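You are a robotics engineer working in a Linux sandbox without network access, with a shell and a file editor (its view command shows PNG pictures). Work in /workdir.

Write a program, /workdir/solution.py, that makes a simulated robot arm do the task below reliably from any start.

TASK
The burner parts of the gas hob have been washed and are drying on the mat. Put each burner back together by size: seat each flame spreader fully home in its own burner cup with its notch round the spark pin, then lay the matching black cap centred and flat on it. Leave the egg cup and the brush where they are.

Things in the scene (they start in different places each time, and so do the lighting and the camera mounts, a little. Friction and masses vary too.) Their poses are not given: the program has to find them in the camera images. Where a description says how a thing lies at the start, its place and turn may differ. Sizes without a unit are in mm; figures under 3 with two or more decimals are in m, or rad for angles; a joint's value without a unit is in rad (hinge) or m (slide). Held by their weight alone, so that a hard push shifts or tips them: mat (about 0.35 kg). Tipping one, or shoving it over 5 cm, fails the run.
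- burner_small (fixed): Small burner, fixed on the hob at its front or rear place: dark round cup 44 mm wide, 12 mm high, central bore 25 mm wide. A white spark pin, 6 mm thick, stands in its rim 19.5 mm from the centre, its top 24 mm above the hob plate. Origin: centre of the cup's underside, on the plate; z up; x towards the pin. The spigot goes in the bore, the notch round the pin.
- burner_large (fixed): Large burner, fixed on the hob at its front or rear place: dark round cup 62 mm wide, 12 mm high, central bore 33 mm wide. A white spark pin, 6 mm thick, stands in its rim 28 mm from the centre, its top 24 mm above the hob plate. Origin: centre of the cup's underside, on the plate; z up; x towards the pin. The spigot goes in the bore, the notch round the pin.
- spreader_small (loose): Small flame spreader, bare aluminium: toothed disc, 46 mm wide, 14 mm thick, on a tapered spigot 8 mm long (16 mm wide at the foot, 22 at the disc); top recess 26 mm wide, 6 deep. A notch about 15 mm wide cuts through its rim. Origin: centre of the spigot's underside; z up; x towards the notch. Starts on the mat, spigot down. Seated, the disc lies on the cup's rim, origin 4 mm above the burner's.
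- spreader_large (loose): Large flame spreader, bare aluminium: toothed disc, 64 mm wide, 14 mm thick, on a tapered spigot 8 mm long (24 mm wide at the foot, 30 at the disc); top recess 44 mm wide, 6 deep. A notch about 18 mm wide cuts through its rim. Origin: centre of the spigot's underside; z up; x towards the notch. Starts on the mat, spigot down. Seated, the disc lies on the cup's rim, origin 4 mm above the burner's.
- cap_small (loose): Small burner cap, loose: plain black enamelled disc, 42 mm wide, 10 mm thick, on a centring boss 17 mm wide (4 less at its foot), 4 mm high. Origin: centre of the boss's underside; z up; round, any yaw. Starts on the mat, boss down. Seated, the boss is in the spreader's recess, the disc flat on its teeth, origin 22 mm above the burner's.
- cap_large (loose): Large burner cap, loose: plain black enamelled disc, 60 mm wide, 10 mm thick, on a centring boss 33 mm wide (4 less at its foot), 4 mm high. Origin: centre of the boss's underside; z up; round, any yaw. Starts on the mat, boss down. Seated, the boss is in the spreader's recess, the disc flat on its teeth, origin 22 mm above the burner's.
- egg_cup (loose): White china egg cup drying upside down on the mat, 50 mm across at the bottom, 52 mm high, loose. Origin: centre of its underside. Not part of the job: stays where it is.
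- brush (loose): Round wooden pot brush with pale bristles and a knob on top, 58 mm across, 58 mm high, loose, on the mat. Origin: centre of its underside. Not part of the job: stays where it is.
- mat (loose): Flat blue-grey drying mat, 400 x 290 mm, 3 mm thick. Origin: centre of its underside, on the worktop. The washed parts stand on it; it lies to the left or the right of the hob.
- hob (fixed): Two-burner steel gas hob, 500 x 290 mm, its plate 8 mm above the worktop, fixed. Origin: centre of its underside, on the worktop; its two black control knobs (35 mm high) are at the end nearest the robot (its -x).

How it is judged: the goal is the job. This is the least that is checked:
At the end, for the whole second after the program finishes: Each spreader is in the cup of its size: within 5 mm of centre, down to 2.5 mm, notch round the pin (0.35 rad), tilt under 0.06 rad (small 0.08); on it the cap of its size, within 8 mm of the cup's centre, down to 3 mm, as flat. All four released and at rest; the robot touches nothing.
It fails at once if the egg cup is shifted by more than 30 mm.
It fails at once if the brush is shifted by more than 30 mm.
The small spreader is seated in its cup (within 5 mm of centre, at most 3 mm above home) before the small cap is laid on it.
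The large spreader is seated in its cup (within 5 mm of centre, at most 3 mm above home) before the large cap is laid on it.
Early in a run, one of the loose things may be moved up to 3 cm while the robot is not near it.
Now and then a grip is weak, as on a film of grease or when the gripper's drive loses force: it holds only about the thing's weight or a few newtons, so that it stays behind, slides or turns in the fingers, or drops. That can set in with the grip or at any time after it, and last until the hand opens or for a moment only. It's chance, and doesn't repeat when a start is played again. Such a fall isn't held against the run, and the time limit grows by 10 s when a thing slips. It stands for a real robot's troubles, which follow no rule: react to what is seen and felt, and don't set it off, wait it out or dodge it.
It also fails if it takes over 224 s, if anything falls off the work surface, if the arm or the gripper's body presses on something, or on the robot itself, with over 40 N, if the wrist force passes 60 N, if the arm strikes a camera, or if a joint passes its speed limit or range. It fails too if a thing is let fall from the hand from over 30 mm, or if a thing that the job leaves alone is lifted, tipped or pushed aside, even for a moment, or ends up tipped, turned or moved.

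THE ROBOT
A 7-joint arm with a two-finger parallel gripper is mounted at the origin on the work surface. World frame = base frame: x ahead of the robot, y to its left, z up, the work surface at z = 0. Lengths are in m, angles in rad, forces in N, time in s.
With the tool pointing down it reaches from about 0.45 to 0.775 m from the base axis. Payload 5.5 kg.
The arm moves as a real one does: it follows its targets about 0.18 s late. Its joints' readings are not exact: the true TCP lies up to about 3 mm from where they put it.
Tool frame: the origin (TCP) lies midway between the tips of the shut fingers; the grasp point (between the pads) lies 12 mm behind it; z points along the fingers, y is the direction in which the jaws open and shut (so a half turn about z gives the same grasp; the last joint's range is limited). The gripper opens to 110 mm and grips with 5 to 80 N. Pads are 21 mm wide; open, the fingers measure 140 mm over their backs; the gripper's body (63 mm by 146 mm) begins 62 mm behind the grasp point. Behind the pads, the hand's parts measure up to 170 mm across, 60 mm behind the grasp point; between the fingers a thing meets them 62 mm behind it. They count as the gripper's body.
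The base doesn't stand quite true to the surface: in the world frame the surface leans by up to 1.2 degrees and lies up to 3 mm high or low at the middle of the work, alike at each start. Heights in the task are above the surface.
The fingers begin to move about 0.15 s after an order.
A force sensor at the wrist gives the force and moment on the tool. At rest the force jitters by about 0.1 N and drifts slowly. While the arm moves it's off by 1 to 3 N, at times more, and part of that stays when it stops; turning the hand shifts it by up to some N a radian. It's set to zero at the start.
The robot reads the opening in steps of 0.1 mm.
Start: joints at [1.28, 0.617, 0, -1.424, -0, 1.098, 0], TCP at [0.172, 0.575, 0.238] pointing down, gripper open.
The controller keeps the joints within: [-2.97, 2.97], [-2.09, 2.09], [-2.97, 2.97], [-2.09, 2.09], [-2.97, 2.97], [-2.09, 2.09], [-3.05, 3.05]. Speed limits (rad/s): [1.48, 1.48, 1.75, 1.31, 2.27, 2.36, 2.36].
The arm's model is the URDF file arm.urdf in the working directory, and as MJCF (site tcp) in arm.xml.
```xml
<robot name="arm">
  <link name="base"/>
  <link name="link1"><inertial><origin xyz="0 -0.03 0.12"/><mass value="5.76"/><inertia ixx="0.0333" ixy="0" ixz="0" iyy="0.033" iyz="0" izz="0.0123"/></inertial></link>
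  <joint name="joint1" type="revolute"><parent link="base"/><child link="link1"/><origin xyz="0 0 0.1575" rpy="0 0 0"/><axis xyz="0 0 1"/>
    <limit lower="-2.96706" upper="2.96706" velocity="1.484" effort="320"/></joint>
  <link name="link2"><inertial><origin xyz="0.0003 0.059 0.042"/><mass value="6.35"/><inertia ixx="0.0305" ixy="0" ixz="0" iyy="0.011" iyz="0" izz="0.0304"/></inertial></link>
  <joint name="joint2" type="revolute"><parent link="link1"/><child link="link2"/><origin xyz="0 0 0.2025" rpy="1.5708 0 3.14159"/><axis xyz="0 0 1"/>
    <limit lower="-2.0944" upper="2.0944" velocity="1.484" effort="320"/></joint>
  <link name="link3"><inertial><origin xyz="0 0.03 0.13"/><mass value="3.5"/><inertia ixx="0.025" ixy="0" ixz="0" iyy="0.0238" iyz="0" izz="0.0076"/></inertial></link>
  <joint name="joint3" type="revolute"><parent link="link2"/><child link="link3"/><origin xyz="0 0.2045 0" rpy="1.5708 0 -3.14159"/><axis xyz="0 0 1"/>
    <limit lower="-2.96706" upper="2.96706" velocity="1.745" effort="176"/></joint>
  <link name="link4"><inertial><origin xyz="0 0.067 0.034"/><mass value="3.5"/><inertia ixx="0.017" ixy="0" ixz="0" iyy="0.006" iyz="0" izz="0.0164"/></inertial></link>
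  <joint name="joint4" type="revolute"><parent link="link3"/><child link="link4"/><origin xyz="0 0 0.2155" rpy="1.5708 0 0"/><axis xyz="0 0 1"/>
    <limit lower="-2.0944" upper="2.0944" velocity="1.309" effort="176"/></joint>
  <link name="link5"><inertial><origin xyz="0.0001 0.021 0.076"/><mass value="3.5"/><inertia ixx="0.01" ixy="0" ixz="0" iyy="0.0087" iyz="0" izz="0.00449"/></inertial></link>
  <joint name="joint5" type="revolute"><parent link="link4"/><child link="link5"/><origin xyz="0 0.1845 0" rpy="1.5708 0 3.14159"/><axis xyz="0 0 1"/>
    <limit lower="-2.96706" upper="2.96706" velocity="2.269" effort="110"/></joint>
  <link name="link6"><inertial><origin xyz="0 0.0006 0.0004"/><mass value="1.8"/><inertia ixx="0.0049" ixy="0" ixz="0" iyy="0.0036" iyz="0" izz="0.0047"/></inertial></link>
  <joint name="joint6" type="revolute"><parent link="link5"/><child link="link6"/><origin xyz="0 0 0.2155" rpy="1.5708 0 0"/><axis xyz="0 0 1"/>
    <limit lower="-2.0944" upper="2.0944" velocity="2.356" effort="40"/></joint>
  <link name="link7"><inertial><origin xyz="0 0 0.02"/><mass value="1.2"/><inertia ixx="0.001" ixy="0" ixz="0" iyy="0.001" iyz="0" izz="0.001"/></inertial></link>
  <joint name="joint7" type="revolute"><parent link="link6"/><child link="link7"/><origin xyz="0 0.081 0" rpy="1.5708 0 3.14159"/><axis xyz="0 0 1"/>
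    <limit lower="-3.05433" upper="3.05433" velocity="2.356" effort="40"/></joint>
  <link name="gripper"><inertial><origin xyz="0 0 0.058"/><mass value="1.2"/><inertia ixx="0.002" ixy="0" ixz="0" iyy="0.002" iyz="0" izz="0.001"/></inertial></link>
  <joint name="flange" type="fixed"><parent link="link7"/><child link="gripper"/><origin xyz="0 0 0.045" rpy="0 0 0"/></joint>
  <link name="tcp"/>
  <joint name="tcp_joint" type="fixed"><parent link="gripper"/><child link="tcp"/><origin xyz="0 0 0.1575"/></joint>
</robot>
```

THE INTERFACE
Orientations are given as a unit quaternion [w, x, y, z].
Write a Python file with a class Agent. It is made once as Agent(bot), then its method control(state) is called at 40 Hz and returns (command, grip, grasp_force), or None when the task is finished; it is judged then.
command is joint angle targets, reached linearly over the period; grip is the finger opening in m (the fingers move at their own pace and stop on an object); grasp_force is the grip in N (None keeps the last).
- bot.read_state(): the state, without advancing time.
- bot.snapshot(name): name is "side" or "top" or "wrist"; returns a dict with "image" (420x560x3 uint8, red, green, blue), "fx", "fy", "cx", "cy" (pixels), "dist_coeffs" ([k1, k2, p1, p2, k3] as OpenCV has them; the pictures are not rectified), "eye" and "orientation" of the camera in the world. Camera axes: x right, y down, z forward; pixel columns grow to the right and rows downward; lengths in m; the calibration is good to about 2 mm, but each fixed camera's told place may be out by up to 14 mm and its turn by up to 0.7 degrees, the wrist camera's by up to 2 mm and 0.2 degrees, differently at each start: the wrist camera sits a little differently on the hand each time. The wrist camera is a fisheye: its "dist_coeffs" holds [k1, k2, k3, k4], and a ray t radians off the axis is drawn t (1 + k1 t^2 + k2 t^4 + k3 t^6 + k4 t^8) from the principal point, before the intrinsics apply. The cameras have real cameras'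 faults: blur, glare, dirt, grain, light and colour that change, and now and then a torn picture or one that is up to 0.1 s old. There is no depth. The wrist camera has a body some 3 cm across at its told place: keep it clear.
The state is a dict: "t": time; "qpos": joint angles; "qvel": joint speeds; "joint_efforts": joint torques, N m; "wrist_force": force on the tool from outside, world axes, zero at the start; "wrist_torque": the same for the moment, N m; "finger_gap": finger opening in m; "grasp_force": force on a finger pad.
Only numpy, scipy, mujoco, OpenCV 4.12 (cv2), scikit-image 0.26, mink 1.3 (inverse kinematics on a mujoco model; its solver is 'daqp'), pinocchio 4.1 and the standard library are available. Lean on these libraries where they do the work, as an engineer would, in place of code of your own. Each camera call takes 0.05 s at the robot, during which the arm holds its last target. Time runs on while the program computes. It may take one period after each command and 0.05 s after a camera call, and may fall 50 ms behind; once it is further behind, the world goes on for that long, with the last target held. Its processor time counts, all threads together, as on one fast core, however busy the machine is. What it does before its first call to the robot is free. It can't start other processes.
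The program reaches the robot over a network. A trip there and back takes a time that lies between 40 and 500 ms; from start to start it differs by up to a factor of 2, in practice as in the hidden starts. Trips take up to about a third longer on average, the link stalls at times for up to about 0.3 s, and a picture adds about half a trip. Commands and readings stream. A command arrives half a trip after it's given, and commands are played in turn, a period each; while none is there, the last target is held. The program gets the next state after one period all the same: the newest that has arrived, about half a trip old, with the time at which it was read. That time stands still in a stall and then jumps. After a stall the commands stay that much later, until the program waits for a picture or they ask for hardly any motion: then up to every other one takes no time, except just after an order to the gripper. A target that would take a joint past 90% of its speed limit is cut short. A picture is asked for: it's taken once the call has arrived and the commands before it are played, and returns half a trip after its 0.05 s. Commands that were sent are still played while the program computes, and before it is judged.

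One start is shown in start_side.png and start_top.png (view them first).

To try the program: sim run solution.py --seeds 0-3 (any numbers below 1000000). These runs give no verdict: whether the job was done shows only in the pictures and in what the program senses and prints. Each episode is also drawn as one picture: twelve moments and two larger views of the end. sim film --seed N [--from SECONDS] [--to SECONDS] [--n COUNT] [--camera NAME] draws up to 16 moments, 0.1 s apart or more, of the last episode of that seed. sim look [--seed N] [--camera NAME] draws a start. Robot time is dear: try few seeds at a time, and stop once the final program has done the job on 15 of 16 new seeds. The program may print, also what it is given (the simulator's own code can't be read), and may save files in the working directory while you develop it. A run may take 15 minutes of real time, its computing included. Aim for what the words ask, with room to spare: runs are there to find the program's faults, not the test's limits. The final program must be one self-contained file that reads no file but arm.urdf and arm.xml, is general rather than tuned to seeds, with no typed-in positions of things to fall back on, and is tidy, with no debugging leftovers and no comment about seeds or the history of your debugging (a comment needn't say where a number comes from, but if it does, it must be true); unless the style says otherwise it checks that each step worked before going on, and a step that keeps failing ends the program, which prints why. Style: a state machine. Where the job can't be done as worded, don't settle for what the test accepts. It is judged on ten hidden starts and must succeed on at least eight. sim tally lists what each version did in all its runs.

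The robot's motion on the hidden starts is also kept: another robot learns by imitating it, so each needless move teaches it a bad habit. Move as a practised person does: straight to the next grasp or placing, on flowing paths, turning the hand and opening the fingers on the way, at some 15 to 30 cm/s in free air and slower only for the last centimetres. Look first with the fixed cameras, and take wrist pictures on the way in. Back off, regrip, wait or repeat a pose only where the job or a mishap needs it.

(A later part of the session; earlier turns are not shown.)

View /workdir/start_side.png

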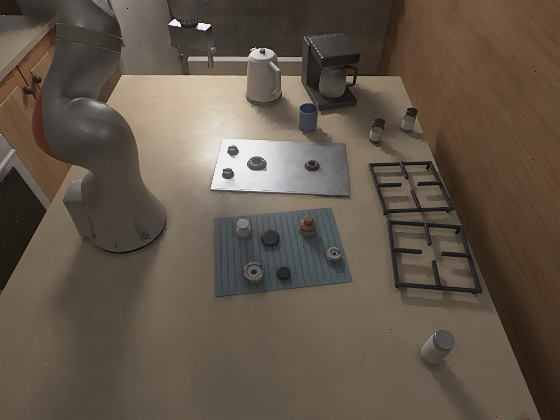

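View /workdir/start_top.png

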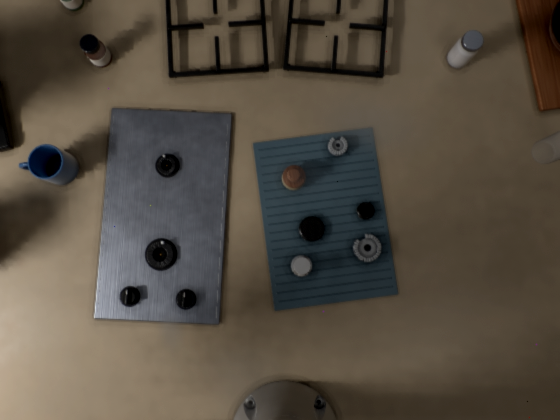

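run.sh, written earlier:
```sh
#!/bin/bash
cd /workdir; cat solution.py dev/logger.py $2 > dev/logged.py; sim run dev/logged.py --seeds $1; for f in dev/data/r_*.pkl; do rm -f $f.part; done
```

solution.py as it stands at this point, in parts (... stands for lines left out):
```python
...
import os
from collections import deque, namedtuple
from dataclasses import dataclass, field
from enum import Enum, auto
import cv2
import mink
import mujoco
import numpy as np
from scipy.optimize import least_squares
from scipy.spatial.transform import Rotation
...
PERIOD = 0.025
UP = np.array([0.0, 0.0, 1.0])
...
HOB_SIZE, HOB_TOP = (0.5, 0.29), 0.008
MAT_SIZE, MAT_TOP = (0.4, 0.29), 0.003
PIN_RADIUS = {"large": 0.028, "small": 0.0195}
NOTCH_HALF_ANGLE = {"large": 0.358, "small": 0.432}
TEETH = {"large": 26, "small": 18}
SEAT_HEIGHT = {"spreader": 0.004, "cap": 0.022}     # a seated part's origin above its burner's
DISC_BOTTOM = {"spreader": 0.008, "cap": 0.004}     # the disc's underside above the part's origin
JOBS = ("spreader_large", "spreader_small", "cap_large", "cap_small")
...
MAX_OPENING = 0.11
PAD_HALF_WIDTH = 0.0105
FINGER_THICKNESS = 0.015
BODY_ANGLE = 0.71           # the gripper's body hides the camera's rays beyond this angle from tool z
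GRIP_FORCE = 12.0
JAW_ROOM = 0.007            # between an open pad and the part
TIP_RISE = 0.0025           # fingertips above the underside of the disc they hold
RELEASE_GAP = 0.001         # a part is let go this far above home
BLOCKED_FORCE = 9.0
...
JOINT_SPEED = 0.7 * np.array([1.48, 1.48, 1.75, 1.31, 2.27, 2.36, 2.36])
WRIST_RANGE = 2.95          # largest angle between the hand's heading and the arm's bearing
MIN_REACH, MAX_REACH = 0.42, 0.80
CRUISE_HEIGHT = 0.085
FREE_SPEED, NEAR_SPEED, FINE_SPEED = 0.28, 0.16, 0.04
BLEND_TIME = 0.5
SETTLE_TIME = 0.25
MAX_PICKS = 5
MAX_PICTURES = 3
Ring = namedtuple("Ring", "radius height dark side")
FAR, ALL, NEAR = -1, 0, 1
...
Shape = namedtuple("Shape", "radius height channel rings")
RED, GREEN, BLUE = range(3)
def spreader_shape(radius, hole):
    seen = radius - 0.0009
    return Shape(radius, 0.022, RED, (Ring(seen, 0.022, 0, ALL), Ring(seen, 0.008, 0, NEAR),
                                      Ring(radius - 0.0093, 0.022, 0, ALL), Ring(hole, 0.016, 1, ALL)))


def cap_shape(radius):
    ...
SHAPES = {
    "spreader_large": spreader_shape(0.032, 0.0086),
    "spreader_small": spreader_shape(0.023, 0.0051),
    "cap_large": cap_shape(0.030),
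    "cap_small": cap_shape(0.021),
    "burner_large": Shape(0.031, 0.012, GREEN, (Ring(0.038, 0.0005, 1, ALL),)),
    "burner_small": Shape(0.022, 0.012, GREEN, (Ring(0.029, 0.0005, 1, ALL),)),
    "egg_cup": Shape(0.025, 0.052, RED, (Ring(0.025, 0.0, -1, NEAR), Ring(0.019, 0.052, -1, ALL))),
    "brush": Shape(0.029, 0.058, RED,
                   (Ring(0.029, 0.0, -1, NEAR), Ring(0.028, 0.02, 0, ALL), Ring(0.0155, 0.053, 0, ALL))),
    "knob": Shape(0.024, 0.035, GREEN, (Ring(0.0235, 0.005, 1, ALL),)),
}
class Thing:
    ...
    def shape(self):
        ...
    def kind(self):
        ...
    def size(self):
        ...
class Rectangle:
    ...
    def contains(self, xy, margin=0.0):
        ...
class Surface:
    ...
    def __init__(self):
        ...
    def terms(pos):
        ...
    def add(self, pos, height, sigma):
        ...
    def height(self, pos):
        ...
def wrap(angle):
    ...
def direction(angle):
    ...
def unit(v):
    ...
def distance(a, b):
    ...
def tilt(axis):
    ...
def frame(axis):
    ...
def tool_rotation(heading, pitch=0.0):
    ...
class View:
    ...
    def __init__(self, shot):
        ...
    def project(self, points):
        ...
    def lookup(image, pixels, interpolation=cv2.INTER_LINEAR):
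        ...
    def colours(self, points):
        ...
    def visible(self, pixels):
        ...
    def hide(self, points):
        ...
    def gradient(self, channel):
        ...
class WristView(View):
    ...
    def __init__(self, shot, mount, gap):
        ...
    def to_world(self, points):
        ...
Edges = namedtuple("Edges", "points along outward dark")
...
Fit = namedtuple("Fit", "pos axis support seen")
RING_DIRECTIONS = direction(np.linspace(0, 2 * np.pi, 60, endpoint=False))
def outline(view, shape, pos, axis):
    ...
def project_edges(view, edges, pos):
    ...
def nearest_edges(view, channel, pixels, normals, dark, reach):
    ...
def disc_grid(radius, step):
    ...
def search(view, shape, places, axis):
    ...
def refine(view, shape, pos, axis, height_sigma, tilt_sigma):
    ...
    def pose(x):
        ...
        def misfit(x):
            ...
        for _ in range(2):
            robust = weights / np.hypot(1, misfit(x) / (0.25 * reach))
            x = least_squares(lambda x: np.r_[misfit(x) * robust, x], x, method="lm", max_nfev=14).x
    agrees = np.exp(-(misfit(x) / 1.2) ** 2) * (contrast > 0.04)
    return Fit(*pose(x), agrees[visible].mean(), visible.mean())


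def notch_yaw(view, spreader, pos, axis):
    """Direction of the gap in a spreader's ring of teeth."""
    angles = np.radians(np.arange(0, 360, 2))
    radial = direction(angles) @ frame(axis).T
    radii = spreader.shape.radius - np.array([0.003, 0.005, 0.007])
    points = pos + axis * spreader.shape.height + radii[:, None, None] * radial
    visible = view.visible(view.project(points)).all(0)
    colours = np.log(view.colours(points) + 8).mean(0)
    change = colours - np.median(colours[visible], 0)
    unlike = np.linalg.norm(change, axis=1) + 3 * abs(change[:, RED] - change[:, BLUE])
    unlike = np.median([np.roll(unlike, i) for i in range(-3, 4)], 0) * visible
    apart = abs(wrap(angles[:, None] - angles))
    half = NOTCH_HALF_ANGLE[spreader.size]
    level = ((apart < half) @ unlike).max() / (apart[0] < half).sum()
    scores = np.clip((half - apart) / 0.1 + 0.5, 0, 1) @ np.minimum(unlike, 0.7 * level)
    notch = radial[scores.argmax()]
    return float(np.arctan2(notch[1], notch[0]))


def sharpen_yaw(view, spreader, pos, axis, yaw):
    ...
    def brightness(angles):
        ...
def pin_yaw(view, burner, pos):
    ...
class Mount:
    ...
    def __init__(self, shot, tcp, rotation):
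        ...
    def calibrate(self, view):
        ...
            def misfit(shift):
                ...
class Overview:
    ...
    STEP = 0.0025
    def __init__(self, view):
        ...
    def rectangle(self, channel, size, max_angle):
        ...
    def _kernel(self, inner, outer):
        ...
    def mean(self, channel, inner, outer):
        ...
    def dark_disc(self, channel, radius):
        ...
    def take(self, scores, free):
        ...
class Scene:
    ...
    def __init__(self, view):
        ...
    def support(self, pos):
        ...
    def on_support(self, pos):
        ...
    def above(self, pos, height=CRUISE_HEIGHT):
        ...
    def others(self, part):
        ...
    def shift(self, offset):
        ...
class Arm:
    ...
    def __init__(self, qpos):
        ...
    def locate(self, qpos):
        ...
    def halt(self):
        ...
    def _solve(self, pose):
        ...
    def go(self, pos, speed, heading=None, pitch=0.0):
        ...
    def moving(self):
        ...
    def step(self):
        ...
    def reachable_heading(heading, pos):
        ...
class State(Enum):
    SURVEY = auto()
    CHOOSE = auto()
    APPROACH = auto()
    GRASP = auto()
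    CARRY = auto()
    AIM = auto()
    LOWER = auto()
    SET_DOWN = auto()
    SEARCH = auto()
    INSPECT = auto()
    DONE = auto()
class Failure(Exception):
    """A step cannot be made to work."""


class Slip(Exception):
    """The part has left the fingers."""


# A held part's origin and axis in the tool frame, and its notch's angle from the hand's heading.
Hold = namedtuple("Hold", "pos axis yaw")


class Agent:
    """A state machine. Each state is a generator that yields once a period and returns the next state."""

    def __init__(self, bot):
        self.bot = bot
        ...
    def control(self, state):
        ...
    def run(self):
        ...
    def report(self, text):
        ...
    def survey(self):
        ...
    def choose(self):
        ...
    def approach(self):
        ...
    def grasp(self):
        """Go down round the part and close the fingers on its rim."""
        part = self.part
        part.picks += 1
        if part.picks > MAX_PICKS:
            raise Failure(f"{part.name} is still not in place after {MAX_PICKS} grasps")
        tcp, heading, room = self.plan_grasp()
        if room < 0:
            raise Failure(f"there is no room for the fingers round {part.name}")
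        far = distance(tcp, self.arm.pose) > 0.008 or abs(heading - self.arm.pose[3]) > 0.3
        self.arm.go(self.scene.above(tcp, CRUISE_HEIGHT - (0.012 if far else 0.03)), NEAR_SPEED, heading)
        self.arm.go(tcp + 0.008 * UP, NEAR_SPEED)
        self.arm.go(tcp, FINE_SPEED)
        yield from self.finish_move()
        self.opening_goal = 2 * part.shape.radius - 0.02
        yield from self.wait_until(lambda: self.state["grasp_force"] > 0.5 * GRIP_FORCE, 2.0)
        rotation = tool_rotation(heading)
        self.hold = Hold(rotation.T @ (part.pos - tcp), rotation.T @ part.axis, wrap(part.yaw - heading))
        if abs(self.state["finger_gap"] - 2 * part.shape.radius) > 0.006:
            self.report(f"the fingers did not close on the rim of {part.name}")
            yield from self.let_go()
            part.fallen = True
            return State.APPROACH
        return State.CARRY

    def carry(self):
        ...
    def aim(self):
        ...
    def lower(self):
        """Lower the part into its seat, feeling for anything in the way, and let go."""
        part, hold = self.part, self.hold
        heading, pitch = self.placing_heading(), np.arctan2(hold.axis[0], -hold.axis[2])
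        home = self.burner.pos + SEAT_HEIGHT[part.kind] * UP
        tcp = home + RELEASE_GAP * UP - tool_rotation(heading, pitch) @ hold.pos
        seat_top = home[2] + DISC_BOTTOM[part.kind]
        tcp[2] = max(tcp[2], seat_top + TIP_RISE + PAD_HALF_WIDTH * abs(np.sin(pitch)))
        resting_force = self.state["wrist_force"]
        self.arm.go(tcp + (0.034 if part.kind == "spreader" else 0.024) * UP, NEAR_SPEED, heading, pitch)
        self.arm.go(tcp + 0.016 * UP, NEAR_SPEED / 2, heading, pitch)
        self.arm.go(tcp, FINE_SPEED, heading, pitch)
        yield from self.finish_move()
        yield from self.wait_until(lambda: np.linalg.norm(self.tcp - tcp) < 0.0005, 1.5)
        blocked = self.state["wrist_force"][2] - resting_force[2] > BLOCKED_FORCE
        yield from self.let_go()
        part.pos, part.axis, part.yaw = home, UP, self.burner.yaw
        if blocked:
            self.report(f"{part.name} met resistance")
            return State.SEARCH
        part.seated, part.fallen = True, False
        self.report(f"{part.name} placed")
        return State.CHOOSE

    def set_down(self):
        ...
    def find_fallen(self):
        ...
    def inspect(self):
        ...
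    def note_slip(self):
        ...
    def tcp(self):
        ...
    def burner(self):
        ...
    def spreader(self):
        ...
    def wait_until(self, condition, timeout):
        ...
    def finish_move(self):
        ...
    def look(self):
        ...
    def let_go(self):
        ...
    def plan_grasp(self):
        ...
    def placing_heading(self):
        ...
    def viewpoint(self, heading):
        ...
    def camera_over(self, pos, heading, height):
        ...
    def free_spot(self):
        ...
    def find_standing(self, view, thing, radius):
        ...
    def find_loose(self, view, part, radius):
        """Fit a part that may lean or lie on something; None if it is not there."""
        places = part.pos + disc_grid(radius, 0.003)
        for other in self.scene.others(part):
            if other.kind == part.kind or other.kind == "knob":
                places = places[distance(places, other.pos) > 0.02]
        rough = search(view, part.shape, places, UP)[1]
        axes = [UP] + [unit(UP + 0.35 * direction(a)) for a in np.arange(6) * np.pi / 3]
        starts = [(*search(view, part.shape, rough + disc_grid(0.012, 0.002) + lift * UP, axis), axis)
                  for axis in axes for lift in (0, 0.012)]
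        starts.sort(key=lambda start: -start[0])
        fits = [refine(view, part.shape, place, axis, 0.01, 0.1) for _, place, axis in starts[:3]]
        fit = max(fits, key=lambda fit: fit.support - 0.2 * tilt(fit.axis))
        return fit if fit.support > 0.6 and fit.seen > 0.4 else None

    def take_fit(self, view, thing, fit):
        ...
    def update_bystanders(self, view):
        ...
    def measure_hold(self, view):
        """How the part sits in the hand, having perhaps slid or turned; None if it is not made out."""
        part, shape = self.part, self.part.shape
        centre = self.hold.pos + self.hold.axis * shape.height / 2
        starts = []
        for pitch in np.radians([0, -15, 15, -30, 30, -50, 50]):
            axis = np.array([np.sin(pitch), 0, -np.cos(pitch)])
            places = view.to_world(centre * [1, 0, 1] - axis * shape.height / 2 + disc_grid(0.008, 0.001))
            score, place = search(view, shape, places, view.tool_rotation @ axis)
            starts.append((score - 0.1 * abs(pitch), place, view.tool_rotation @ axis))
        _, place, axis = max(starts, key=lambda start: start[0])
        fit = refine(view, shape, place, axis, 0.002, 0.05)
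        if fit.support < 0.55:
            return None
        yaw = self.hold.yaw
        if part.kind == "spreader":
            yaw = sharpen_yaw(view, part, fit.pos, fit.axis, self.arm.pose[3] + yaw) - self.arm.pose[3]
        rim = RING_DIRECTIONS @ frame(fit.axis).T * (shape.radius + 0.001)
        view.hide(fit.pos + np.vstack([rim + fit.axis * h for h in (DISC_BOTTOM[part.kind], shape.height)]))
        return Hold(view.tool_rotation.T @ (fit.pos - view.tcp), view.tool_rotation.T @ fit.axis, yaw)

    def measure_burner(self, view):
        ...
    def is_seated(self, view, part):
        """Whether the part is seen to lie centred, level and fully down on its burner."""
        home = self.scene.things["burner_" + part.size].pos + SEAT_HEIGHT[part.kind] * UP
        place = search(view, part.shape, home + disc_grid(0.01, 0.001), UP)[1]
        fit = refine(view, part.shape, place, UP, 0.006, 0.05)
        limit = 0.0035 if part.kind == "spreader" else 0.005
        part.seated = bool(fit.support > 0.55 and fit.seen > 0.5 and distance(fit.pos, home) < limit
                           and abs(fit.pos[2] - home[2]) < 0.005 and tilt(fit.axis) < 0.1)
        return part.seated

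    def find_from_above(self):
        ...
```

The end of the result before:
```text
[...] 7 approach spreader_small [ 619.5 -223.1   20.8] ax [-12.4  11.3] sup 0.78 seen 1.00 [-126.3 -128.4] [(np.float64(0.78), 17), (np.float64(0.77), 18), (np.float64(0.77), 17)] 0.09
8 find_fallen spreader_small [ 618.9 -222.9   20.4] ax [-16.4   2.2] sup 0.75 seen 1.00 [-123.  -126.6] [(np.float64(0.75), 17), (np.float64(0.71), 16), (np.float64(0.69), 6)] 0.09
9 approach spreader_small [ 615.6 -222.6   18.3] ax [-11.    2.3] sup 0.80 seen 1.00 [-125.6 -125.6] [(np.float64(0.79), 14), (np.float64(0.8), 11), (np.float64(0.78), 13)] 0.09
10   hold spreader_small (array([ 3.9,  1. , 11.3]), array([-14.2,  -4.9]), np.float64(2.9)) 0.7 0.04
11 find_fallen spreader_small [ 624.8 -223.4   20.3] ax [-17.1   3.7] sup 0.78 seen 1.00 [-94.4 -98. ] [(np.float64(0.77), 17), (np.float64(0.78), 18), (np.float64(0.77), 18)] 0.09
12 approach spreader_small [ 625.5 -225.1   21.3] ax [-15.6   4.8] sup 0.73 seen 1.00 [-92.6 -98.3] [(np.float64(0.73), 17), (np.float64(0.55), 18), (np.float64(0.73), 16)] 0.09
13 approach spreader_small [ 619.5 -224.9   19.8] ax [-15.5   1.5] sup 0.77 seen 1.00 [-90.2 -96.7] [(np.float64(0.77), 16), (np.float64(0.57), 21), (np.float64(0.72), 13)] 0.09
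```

```bash
cd /workdir; python - <<'E'
s=open('solution.py').read()
s=s.replace('radius - 0.0093','radius - 0.009')
s=s.replace('''def notch_yaw(''','''def fit_leaning(view, shape, centres, axes, height_sigma):
    """Fit a disc whose middle is at one of `centres`. Its axis is the first of `axes`, unless a
    fit started from one of the others is clearly better."""
    starts = [(*search(view, shape, centres - axis * shape.height / 2, axis), axis) for axis in axes]
    expected = refine(view, shape, *starts[0][1:], height_sigma, 0.015)
    starts.sort(key=lambda start: -start[0])
    other = max((refine(view, shape, *start[1:], height_sigma, 0.15) for start in starts[:3]),
                key=lambda fit: fit.support)
    differs = other.axis @ expected.axis < np.cos(0.08) and other.support > expected.support + 0.03
    return other if differs else expected


def notch_yaw(''',1)
a=s.index("        axes = [UP] + [unit(UP + 0.35"); b=s.index("        return fit if fit.support > 0.6 and")
s=s[:a]+'''        axes = [UP] + [unit(UP + 0.35 * direction(a)) for a in np.arange(6) * np.pi / 3]
        along_ray = (view.eye - rough) / (view.eye - rough)[2]
        centres = np.vstack([rough + part.shape.height / 2 * UP + disc_grid(0.008, 0.002) + lift * along_ray
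                             for lift in (-0.012, 0, 0.012, 0.024)])
        fit = fit_leaning(view, part.shape, centres, axes, 0.01)
'''+s[b:]
a=s.index("        starts = []\n        for pitch"); b=s.index("        if fit.support < 0.55:")
s=s[:a]+'''        pitches = np.r_[self.hold.pitch, np.radians([-45, -30, -15, 0, 15, 30, 45])]
        axes = np.column_stack([np.sin(pitches), 0 * pitches, -np.cos(pitches)]) @ view.tool_rotation.T
        fit = fit_leaning(view, shape, view.to_world(centre * [1, 0, 1] + disc_grid(0.007, 0.001)), axes, 0.002)
'''+s[b:]
s=s.replace('''# A held part's origin and axis in the tool frame, and its notch's angle from the hand's heading.
Hold = namedtuple("Hold", "pos axis yaw")
''','''class Hold(namedtuple("Hold", "pos axis yaw")):
    """A held part's origin and axis in the tool frame, and its notch's angle from the hand's heading."""

    @property
    def pitch(self):
        """The pitch of the hand at which the part is level."""
        return np.arctan2(self.axis[0], -self.axis[2])
''')
s=s.replace("np.arctan2(hold.axis[0], -hold.axis[2])","hold.pitch")
s=s.replace('''        fit = refine(view, part.shape, place, UP, 0.006, 0.05)
''','''        fit = refine(view, part.shape, place, UP, 0.006, 0.1)
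''')
s=s.replace('''        if abs(self.state["finger_gap"] - 2 * part.shape.radius) > 0.006:
            self.report(f"the fingers did not close on the rim of {part.name}")
            yield from self.let_go()
            part.fallen = True
            return State.APPROACH
''','')
s=s.replace('''        rotation = tool_rotation(heading)
''','''        if abs(self.state["finger_gap"] - 2 * part.shape.radius) > 0.005:
            self.report(f"the fingers did not close on the rim of {part.name}")
            yield from self.let_go()
            return State.SEARCH
        rotation = tool_rotation(heading)
''')
open('solution.py','w').write(s)
E
python dev/replay.py '' | cut -c1-110; mkdir -p dev/old; mv dev/data/r_* dev/old/;  dev/run.sh 0-1
```

```text
dev/data/r_1799218894981139327.pkl
2 approach spreader_large [518.2 -47.5   3.7] ax [ 0.1 -0.1] sup 0.79 seen 1.00 [92.  90.5] [(np.float64(0.79)
3   hold spreader_large (array([ 0.5,  0.1, 10.9]), array([ 0.1, -0.6]), np.float64(-1.5)) 0.72 0.07
4 find_fallen spreader_large [597.9 217.2  18.3] ax [-10.5  -0.9] sup 0.89 seen 1.00 [-113.6 -116.1] [(np.floa
5 approach spreader_small [ 562.4 -139.9    1.9] ax [ 0.  -0.1] sup 0.84 seen 1.00 [-86. -86.] [(np.float64(0.
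6   hold spreader_small (array([-0.4, -0.1, 10.2]), array([-0.6,  0.3]), np.float64(-0.7)) 0.69 0.07
7 find_fallen spreader_small [389.8 227.4  25.1] ax [-16.7   5.3] sup 0.82 seen 1.00 [-69.4 -67.9] [(np.float6
8 approach spreader_small [389.9 227.8  25.2] ax [-16.8   2.3] sup 0.75 seen 1.00 [-69.1 -68.4] [(np.float64(0
9   hold spreader_small (array([-1.3,  2.9, 12.3]), array([ 12. , -10.7]), np.float64(2.2)) 0.54 0.08
10 find_fallen spreader_small [384.6 229.8  24.1] ax [-14.8  -6.3] sup 0.78 seen 1.00 [-19.2 -24.9] [(np.float
11 approach spreader_small [384.4 229.1  22.5] ax [-14.6  -4.2] sup 0.76 seen 1.00 [-35.  -42.2] [(np.float64(
12   hold spreader_small (array([-3. ,  0.5, 11.1]), array([18.5, -0.6]), np.float64(-6.5)) 0.65 0.07
13 find_fallen spreader_small [392.7 237.6  23.3] ax [-17.4 -14.2] sup 0.79 seen 1.00 [-146.4 -147.2] [(np.flo
14 approach spreader_small [392.4 237.9  23.2] ax [-15.4 -13.6] sup 0.81 seen 1.00 [-146.5 -147.2] [(np.float6
15   hold spreader_small (array([5.4, 1.1, 7.8]), array([-25.8,  -5. ]), np.float64(0.0)) 0.58 0.07
16 find_fallen spreader_small [385.2 227.2  25. ] ax [-18.3  -4.7] sup 0.78 seen 1.00 [-138.7 -142.3] [(np.flo
17 approach spreader_small [383.5 227.9  21.7] ax [-13.   -5.8] sup 0.84 seen 1.00 [-141.6 -142.3] [(np.float6
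18   hold spreader_small (array([ 9.3, -0.6,  7.8]), array([-33.5,   1.5]), np.float64(-3.6)) 0.53 0.08
19 find_fallen spreader_small [389.6 231.   26.7] ax [-18.2  -5.2] sup 0.75 seen 1.00 [57.6 54.8] [(np.float64
20 approach spreader_small [388.2 230.5  23.6] ax [-14.5  -5. ] sup 0.75 seen 1.00 [71. 71.] [(np.float64(0.55
dev/data/r_1799218894990161906.pkl
2 approach spreader_small [416.3 179.    6. ] ax [ 0.  -0.1] sup 0.81 seen 1.00 [-130.  -132.2] [(np.float64(0
3   hold spreader_small (array([-0.4, -0.1,  9.4]), array([-0.2,  0.3]), np.float64(-2.9)) 0.66 0.07
4 find_fallen spreader_small [ 618.9 -221.9   19. ] ax [-13.5  12.1] sup 0.80 seen 1.00 [-132.  -135.6] [(np.f
5 approach spreader_small [ 617.3 -221.5   18.5] ax [-11.7  11.8] sup 0.78 seen 1.00 [-136.  -136.7] [(np.floa
6 find_fallen spreader_small [ 619.5 -221.4   18. ] ax [-12.8  12.3] sup 0.81 seen 1.00 [-126.4 -127.8] [(np.f
7 approach spreader_small [ 620.2 -221.9   19. ] ax [-14.7   9.9] sup 0.82 seen 1.00 [-124.  -128.3] [(np.floa
8 find_fallen spreader_small [ 619.1 -222.9   18.6] ax [-17.3   3.1] sup 0.76 seen 1.00 [-123.  -126.6] [(np.f
9 approach spreader_small [ 616.5 -222.7   16.2] ax [-11.5   3.5] sup 0.82 seen 1.00 [-125.6 -126.3] [(np.floa
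10   hold spreader_small (array([ 3.2,  2.2, 11.1]), array([-12.5,  -8.9]), np.float64(2.2)) 0.59 0.08
11 find_fallen spreader_small [ 625.  -223.3   18.6] ax [-17.6   4.3] sup 0.78 seen 1.00 [-94.5 -98.1] [(np.fl
12 approach spreader_small [ 625.  -224.    18.2] ax [-15.4   5.3] sup 0.74 seen 1.00 [-92.7 -98.4] [(np.float
13 approach spreader_small [ 619.7 -224.7   19.2] ax [-16.8   1.4] sup 0.78 seen 1.00 [-90.2 -96.7] [(np.float
seed 0: ran (38.88 s, 1.61 s of it while the program computed)
  peaks (forces smoothed over 0.04 s; joint_speed as a share of its limit): {'wrist_N': 3.3, 'joint_speed': 0.69}
  printed:
    /workdir/dev/data/r_1799219091962619606.pkl
          fit spreader_large [518.2 -47.6   3.5] tilt 0.2 sup 0.78 seen 1.00
          hold0 [-0.   0.  10.5] yaw 9.3 head 81 gap 64.8
          fit spreader_large [568.  171.6  74.1] tilt 0.4 sup 0.70 seen 0.90
          fit spreader_large [568.  171.9  74.2] tilt 1.3 sup 0.70 seen 0.89
          fit spreader_large [568.  171.9  74.3] tilt 1.3 sup 0.71 seen 0.89
          fit spreader_large [566.5 172.2  73.7] tilt 5.8 sup 0.61 seen 0.89
          fit burner_large [595.6 216.3   8.9] tilt 0.1 sup 0.98 seen 0.93
          hold [ 0.6 -0.  11.1] axis [  0.1  -0.4 -57.3] yaw 10.3 pin 17.0 gap 64.8 err [-2.5 -0.4 -0. ]
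      12.5 s  spreader_large placed
          fit spreader_small [ 562.  -138.1   -3.7] tilt 0.2 sup 0.54 seen 1.00
          fit spreader_small [ 562.2 -138.6   -2.6] tilt 0.2 sup 0.50 seen 1.00
          fit spreader_small [ 562.2 -138.7   -2.3] tilt 0.2 sup 0.52 seen 1.00
       -> find_fallen 17.2
          fit spreader_small [ 562.1 -128.6   -3.2] tilt 0.1 sup 0.37 seen 1.00
          fit spreader_small [ 560.6 -129.8    1.4] tilt 6.2 sup 0.38 seen 1.00
          fit spreader_small [ 557.7 -132.3   11.6] tilt 16.9 sup 0.37 seen 1.00
          fit spreader_small [ 556.9 -128.8   27.1] tilt 17.1 sup 0.42 seen 1.00
          fit spreader_small [ 552.4 -132.2   -0.6] tilt 0.1 sup 0.37 seen 1.00
          fit spreader_small [ 562.3 -127.4   23.3] tilt 26.0 sup 0.34 seen 1.00
          fit spreader_small [ 547.3 -130.1   -3.7] tilt 14.5 sup 0.38 seen 1.00
          fit spreader_small [ 553.5 -133.5    2.2] tilt 3.5 sup 0.37 seen 1.00
          fit spreader_small [ 552.6 -132.2    0.7] tilt 0.0 sup 0.35 seen 1.00
          fit spreader_small [ 562.5 -127.5   24. ] tilt 26.0 sup 0.33 seen 1.00
          fit spreader_small [ 547.  -130.1   -4. ] tilt 15.1 sup 0.37 seen 1.00
          fit spreader_small [ 556.7 -123.1   -7.1] tilt 19.3 sup 0.36 seen 1.00
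      37.1 s  stopped in SEARCH: spreader_small cannot be found
seed 1: ran (99.84 s, 3.18 s of it while the program computed)
  peaks (forces smoothed over 0.04 s; joint_speed as a share of its limit): {'wrist_N': 39.03, 'joint_speed': 0.7}
  printed:
    /workdir/dev/data/r_1799219091950095846.pkl
          fit spreader_small [416.2 179.1   5.8] tilt 0.1 sup 0.85 seen 1.00
          hold0 [-0.  -0.  10.5] yaw 35.7 head 192 gap 46.2
          fit spreader_small [ 601.4 -200.    74.2] tilt 0.0 sup 0.68 seen 0.93
          fit spreader_small [ 601. -200.   74.] tilt 1.3 sup 0.70 seen 0.93
          fit spreader_small [ 600.9 -199.9   73.9] tilt 1.3 sup 0.70 seen 0.93
          fit spreader_small [ 592.6 -194.5   73.1] tilt 30.8 sup 0.52 seen 0.93
          fit burner_small [ 620.2 -222.2    6.2] tilt 0.0 sup 0.97 seen 1.00
          hold [ 0.4 -0.1 10.7] axis [ -0.    0.  -57.3] yaw 34.3 pin -7.0 gap 46.2 err [-2.5 -2.4 -0.4]
      12.8 s  spreader_small placed
          fit spreader_large [649.5 273.8   2. ] tilt 0.1 sup 0.83 seen 1.00
          hold0 [ 0.  -0.  10.5] yaw -28.9 head -146 gap 64.0
          fit spreader_large [ 361.4 -217.    76.4] tilt 0.3 sup 0.70 seen 0.89
          fit spreader_large [ 361.6 -217.1   76.5] tilt 1.0 sup 0.71 seen 0.89
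          fit spreader_large [ 361.6 -217.1   76.5] tilt 1.0 sup 0.71 seen 0.89
          fit spreader_large [ 347.7 -220.6   80.2] tilt 53.8 sup 0.54 seen 0.83
          fit burner_large [ 410.5 -232.3    9.1] tilt 0.0 sup 0.99 seen 1.00
          hold [-0.4 -0.1  9.9] axis [  0.1   0.3 -57.3] yaw -28.9 pin -18.0 gap 64.0 err [-2.5 -2.4 -0.3]
      24.7 s  spreader_large placed
          fit cap_small [477.1 148.    7.5] tilt 0.0 sup 0.26 seen 1.00
          fit cap_small [514.8 151.8   7.1] tilt 0.0 sup 0.60 seen 1.00
          fit cap_small [514.7 151.8   7. ] tilt 0.0 sup 0.58 seen 1.00
       -> find_fallen 29.5
          fit cap_small [517.6 147.6   9.5] tilt 0.0 sup 0.70 seen 1.00
          fit cap_small [516.5 150.   14.4] tilt 23.7 sup 0.74 seen 1.00
          fit cap_small [517.2 148.1   9.5] tilt 4.1 sup 0.70 seen 1.00
          fit cap_small [518.3 145.1  12.8] tilt 22.5 sup 0.72 seen 1.00
          fit cap_small [517.8 145.7   8.8] tilt 0.1 sup 0.62 seen 1.00
          fit cap_small [519.6 141.1  18.2] tilt 13.8 sup 0.77 seen 1.00
          fit cap_small [518.1 142.9  14. ] tilt 14.1 sup 0.73 seen 1.00
          fit cap_small [518.8 142.5  15. ] tilt 10.3 sup 0.73 seen 1.00
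      36.4 s  the fingers did not close on the rim of cap_small
       -> find_fallen 37.1
          fit cap_small [525.7 149.9   5.5] tilt 0.0 sup 0.85 seen 1.00
          fit cap_small [526.2 148.5   7.3] tilt 12.4 sup 0.87 seen 1.00
          fit cap_small [525.6 150.1   5.8] tilt 2.1 sup 0.84 seen 1.00
          fit cap_small [527.5 150.3   6.7] tilt 15.5 sup 0.79 seen 1.00
          fit cap_small [525.6 150.7   3.3] tilt 0.0 sup 0.88 seen 1.00
          fit cap_small [525.7 148.5   7.2] tilt 11.5 sup 0.84 seen 1.00
          fit cap_small [528.8 142.6  21.3] tilt 15.7 sup 0.71 seen 1.00
          fit cap_small [525.6 150.7   3.3] tilt 0.3 sup 0.90 seen 1.00
      42.1 s  the fingers did not close on the rim of cap_small
       -> find_fallen 42.1
          fit cap_small [526.1 149.9   6.2] tilt 0.0 sup 0.89 seen 1.00
          fit cap_small [526.5 148.3   8.6] tilt 14.3 sup 0.85 seen 1.00
          fit cap_small [525.2 148.3   8.5] tilt 15.7 sup 0.89 seen 1.00
          fit cap_small [524.6 152.    6.4] tilt 18.6 sup 0.88 seen 1.00
          fit cap_small [526.1 150.1   4.5] tilt 0.0 sup 0.88 seen 1.00
          fit cap_small [526.1 149.9   4.8] tilt 1.2 sup 0.87 seen 1.00
          fit cap_small [525.9 148.7   7. ] tilt 10.1 sup 0.81 seen 1.00
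          fit cap_small [527.2 152.    5.6] tilt 21.3 sup 0.79 seen 1.00
          hold0 [-0.  -0.   6.5] yaw 64.3 head -64 gap 40.8
          fit cap_small [ 615.4 -202.5   78. ] tilt 0.2 sup 0.93 seen 0.75
          fit cap_small [ 615.1 -202.    77.3] tilt 2.3 sup 0.95 seen 0.77
          fit cap_small [ 615.1 -202.    77.3] tilt 2.3 sup 0.95 seen 0.77
          fit cap_small [ 614.8 -201.7   76.7] tilt 3.5 sup 0.94 seen 0.77
          fit burner_small [ 620.1 -222.3    5.2] tilt 0.1 sup 0.74 seen 0.95
          fit spreader_small [ 619.7 -221.8    9.5] tilt 3.3 sup 0.86 seen 0.96
          hold [-1.2 -0.1  5.2] axis [ -0.2   0.1 -57.3] yaw 64.3 pin -7.0 gap 40.6 err [-2.5 -2.3 -0.3]
      52.9 s  cap_small met resistance
       -> find_fallen 52.9
          fit cap_small [ 620.2 -220.9   28.3] tilt 0.0 sup 0.74 seen 1.00
          fit cap_small [ 620.1 -224.3   37. ] tilt 27.2 sup 0.67 seen 1.00
          fit cap_small [ 617.8 -220.2   28.6] tilt 19.3 sup 0.73 seen 1.00
          fit cap_small [ 619.  -218.4   28. ] tilt 19.4 sup 0.77 seen 1.00
          fit cap_small [ 620.2 -220.9   28.8] tilt 0.1 sup 0.72 seen 1.00
      54.6 s  cap_small lies in its seat
          fit cap_large [429.  288.3   7.2] tilt 0.0 sup 0.86 seen 1.00
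          hold0 [ 0.  -0.   6.5] yaw 63.5 head -63 gap 58.6
          fit cap_large [ 401.2 -187.4   81.1] tilt 0.5 sup 0.91 seen 0.78
          fit cap_large [ 400.9 -186.7   80. ] tilt 2.7 sup 0.92 seen 0.77
          fit cap_large [ 400.9 -186.7   80.1] tilt 2.6 sup 0.92 seen 0.77
          fit cap_large [ 399.3 -183.4   80.6] tilt 52.4 sup 0.72 seen 0.78
          fit burner_large [ 410.2 -232.6    9.2] tilt 0.0 sup 0.99 seen 1.00
          fit spreader_large [ 413.5 -225.6   14.8] tilt 2.2 sup 0.38 seen 0.95
          fit cap_large [ 401.  -188.6   81.1] tilt 0.7 sup 0.88 seen 0.78
          fit cap_large [ 400.8 -188.3   80.5] tilt 1.9 sup 0.88 seen 0.77
          fit cap_large [ 400.8 -188.3   80.5] tilt 1.9 sup 0.88 seen 0.77
          fit cap_large [ 399.2 -184.6   81.4] tilt 50.2 sup 0.67 seen 0.77
          fit burner_large [ 410.2 -232.6    9.4] tilt 0.1 sup 0.99 seen 0.98
          fit spreader_large [ 413.4 -224.8   13.5] tilt 3.2 sup 0.38 seen 0.94
          fit cap_large [ 401.  -188.6   81. ] tilt 0.9 sup 0.89 seen 0.78
          fit cap_large [ 400.8 -188.3   80.5] tilt 1.8 sup 0.88 seen 0.77
          fit cap_large [ 400.8 -188.3   80.5] tilt 1.7 sup 0.88 seen 0.77
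          fit cap_large [ 399.1 -184.6   81.4] tilt 50.6 sup 0.71 seen 0.77
          fit burner_large [ 410.2 -232.6    9.4] tilt 0.0 sup 0.99 seen 0.98
          fit spreader_large [ 415.3 -225.9   14.6] tilt 1.3 sup 0.36 seen 0.95
      65.0 s  spreader_large is not seated
       -> set_down 65.0
       -> find_fallen 67.2
          fit spreader_large [ 449.5 -138.1   -3.5] tilt 0.5 sup 0.39 seen 0.96
          fit spreader_large [ 450.7 -142.6   22.9] tilt 15.6 sup 0.45 seen 0.90
          fit spreader_large [ 446.1 -138.7   16. ] tilt 18.1 sup 0.38 seen 0.92
          fit spreader_large [ 451.6 -135.8   -6. ] tilt 7.3 sup 0.35 seen 0.96
          fit spreader_large [423.  137.    5.3] tilt 0.3 sup 0.84 seen 1.00
          fit spreader_large [420.6 134.3   5.1] tilt 12.3 sup 0.78 seen 1.00
          fit spreader_large [422.6 135.8   4.2] tilt 3.8 sup 0.83 seen 1.00
          fit spreader_large [423.6 134.4   3.2] tilt 7.8 sup 0.82 seen 1.00
          fit spreader_large [423.7 137.3   6.8] tilt 0.1 sup 0.81 seen 1.00
          fit spreader_large [421.6 137.    4.3] tilt 4.0 sup 0.76 seen 1.00
          fit spreader_large [423.5 137.3   6.6] tilt 0.6 sup 0.81 seen 1.00
          fit spreader_large [421.6 136.5   3.9] tilt 3.8 sup 0.74 seen 1.00
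          hold0 [ 0.   0.  10.5] yaw -9.1 head 15 gap 64.7
          fit spreader_large [ 380.9 -180.8   75.4] tilt 0.5 sup 0.68 seen 0.89
          fit spreader_large [ 380.2 -180.5   74.9] tilt 2.0 sup 0.70 seen 0.90
          fit spreader_large [ 380.3 -180.5   75. ] tilt 1.9 sup 0.69 seen 0.90
          fit spreader_large [ 366.9 -180.2   78.4] tilt 51.3 sup 0.53 seen 0.84
          fit burner_large [ 410.2 -232.3    9. ] tilt 0.1 sup 0.99 seen 1.00
          hold [ 0.1  0.1 10.8] axis [ -0.4  -0.3 -57.3] yaw -8.6 pin -18.0 gap 64.7 err [-2.5 -2.3 -0.3]
      86.3 s  spreader_large placed
          fit cap_large [ 450.8 -136.9   10. ] tilt 0.1 sup 0.92 seen 1.00
          fit cap_large [ 448.9 -136.3    6.3] tilt 12.8 sup 0.84 seen 1.00
          fit cap_large [ 451.  -137.2   10.6] tilt 3.3 sup 0.90 seen 1.00
          fit cap_large [ 451.1 -136.9   10.5] tilt 1.7 sup 0.92 seen 1.00
          hold0 [-0.  -0.   6.5] yaw 11.2 head -11 gap 58.6
          fit cap_large [ 401.6 -167.1   80.3] tilt 0.3 sup 0.79 seen 0.77
          fit cap_large [ 401.  -167.1   79.4] tilt 2.5 sup 0.82 seen 0.78
          fit cap_large [ 401.  -167.1   79.4] tilt 2.5 sup 0.82 seen 0.78
          fit cap_large [ 396.3 -166.3   78.7] tilt 37.5 sup 0.59 seen 0.82
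          fit burner_large [ 410.2 -232.3    8.8] tilt 0.0 sup 0.75 seen 1.00
          fit spreader_large [ 410.8 -230.6   16.1] tilt 2.0 sup 0.79 seen 1.00
          hold [-1.   0.2  5.9] axis [ -0.2  -0.2 -57.3] yaw 11.2 pin -18.0 gap 58.6 err [-2.4 -2.3 -0.2]
      94.8 s  cap_large met resistance
       -> find_fallen 94.8
          fit cap_large [ 417.3 -233.    55.3] tilt 0.2 sup 0.83 seen 1.00
          fit cap_large [ 415.9 -233.6   56. ] tilt 14.5 sup 0.87 seen 1.00
          fit cap_large [ 417.3 -232.9   54.7] tilt 1.6 sup 0.81 seen 1.00
          fit cap_large [ 416.6 -234.3   57.9] tilt 15.7 sup 0.92 seen 1.00
          fit cap_large [ 409.6 -232.1   33.4] tilt 0.1 sup 0.80 seen 1.00
      96.5 s  cap_large lies in its seat
          fit cap_large [ 409.5 -231.5   32.2] tilt 1.5 sup 0.78 seen 1.00
          fit cap_small [ 619.5 -220.7   29.4] tilt 1.5 sup 0.78 seen 1.00
      98.3 s  both burners are assembled
seed 0 drawn, picture: /workdir/pics/film_10_0.png
seed 1 drawn, picture: /workdir/pics/film_10_1.png
2 run
```

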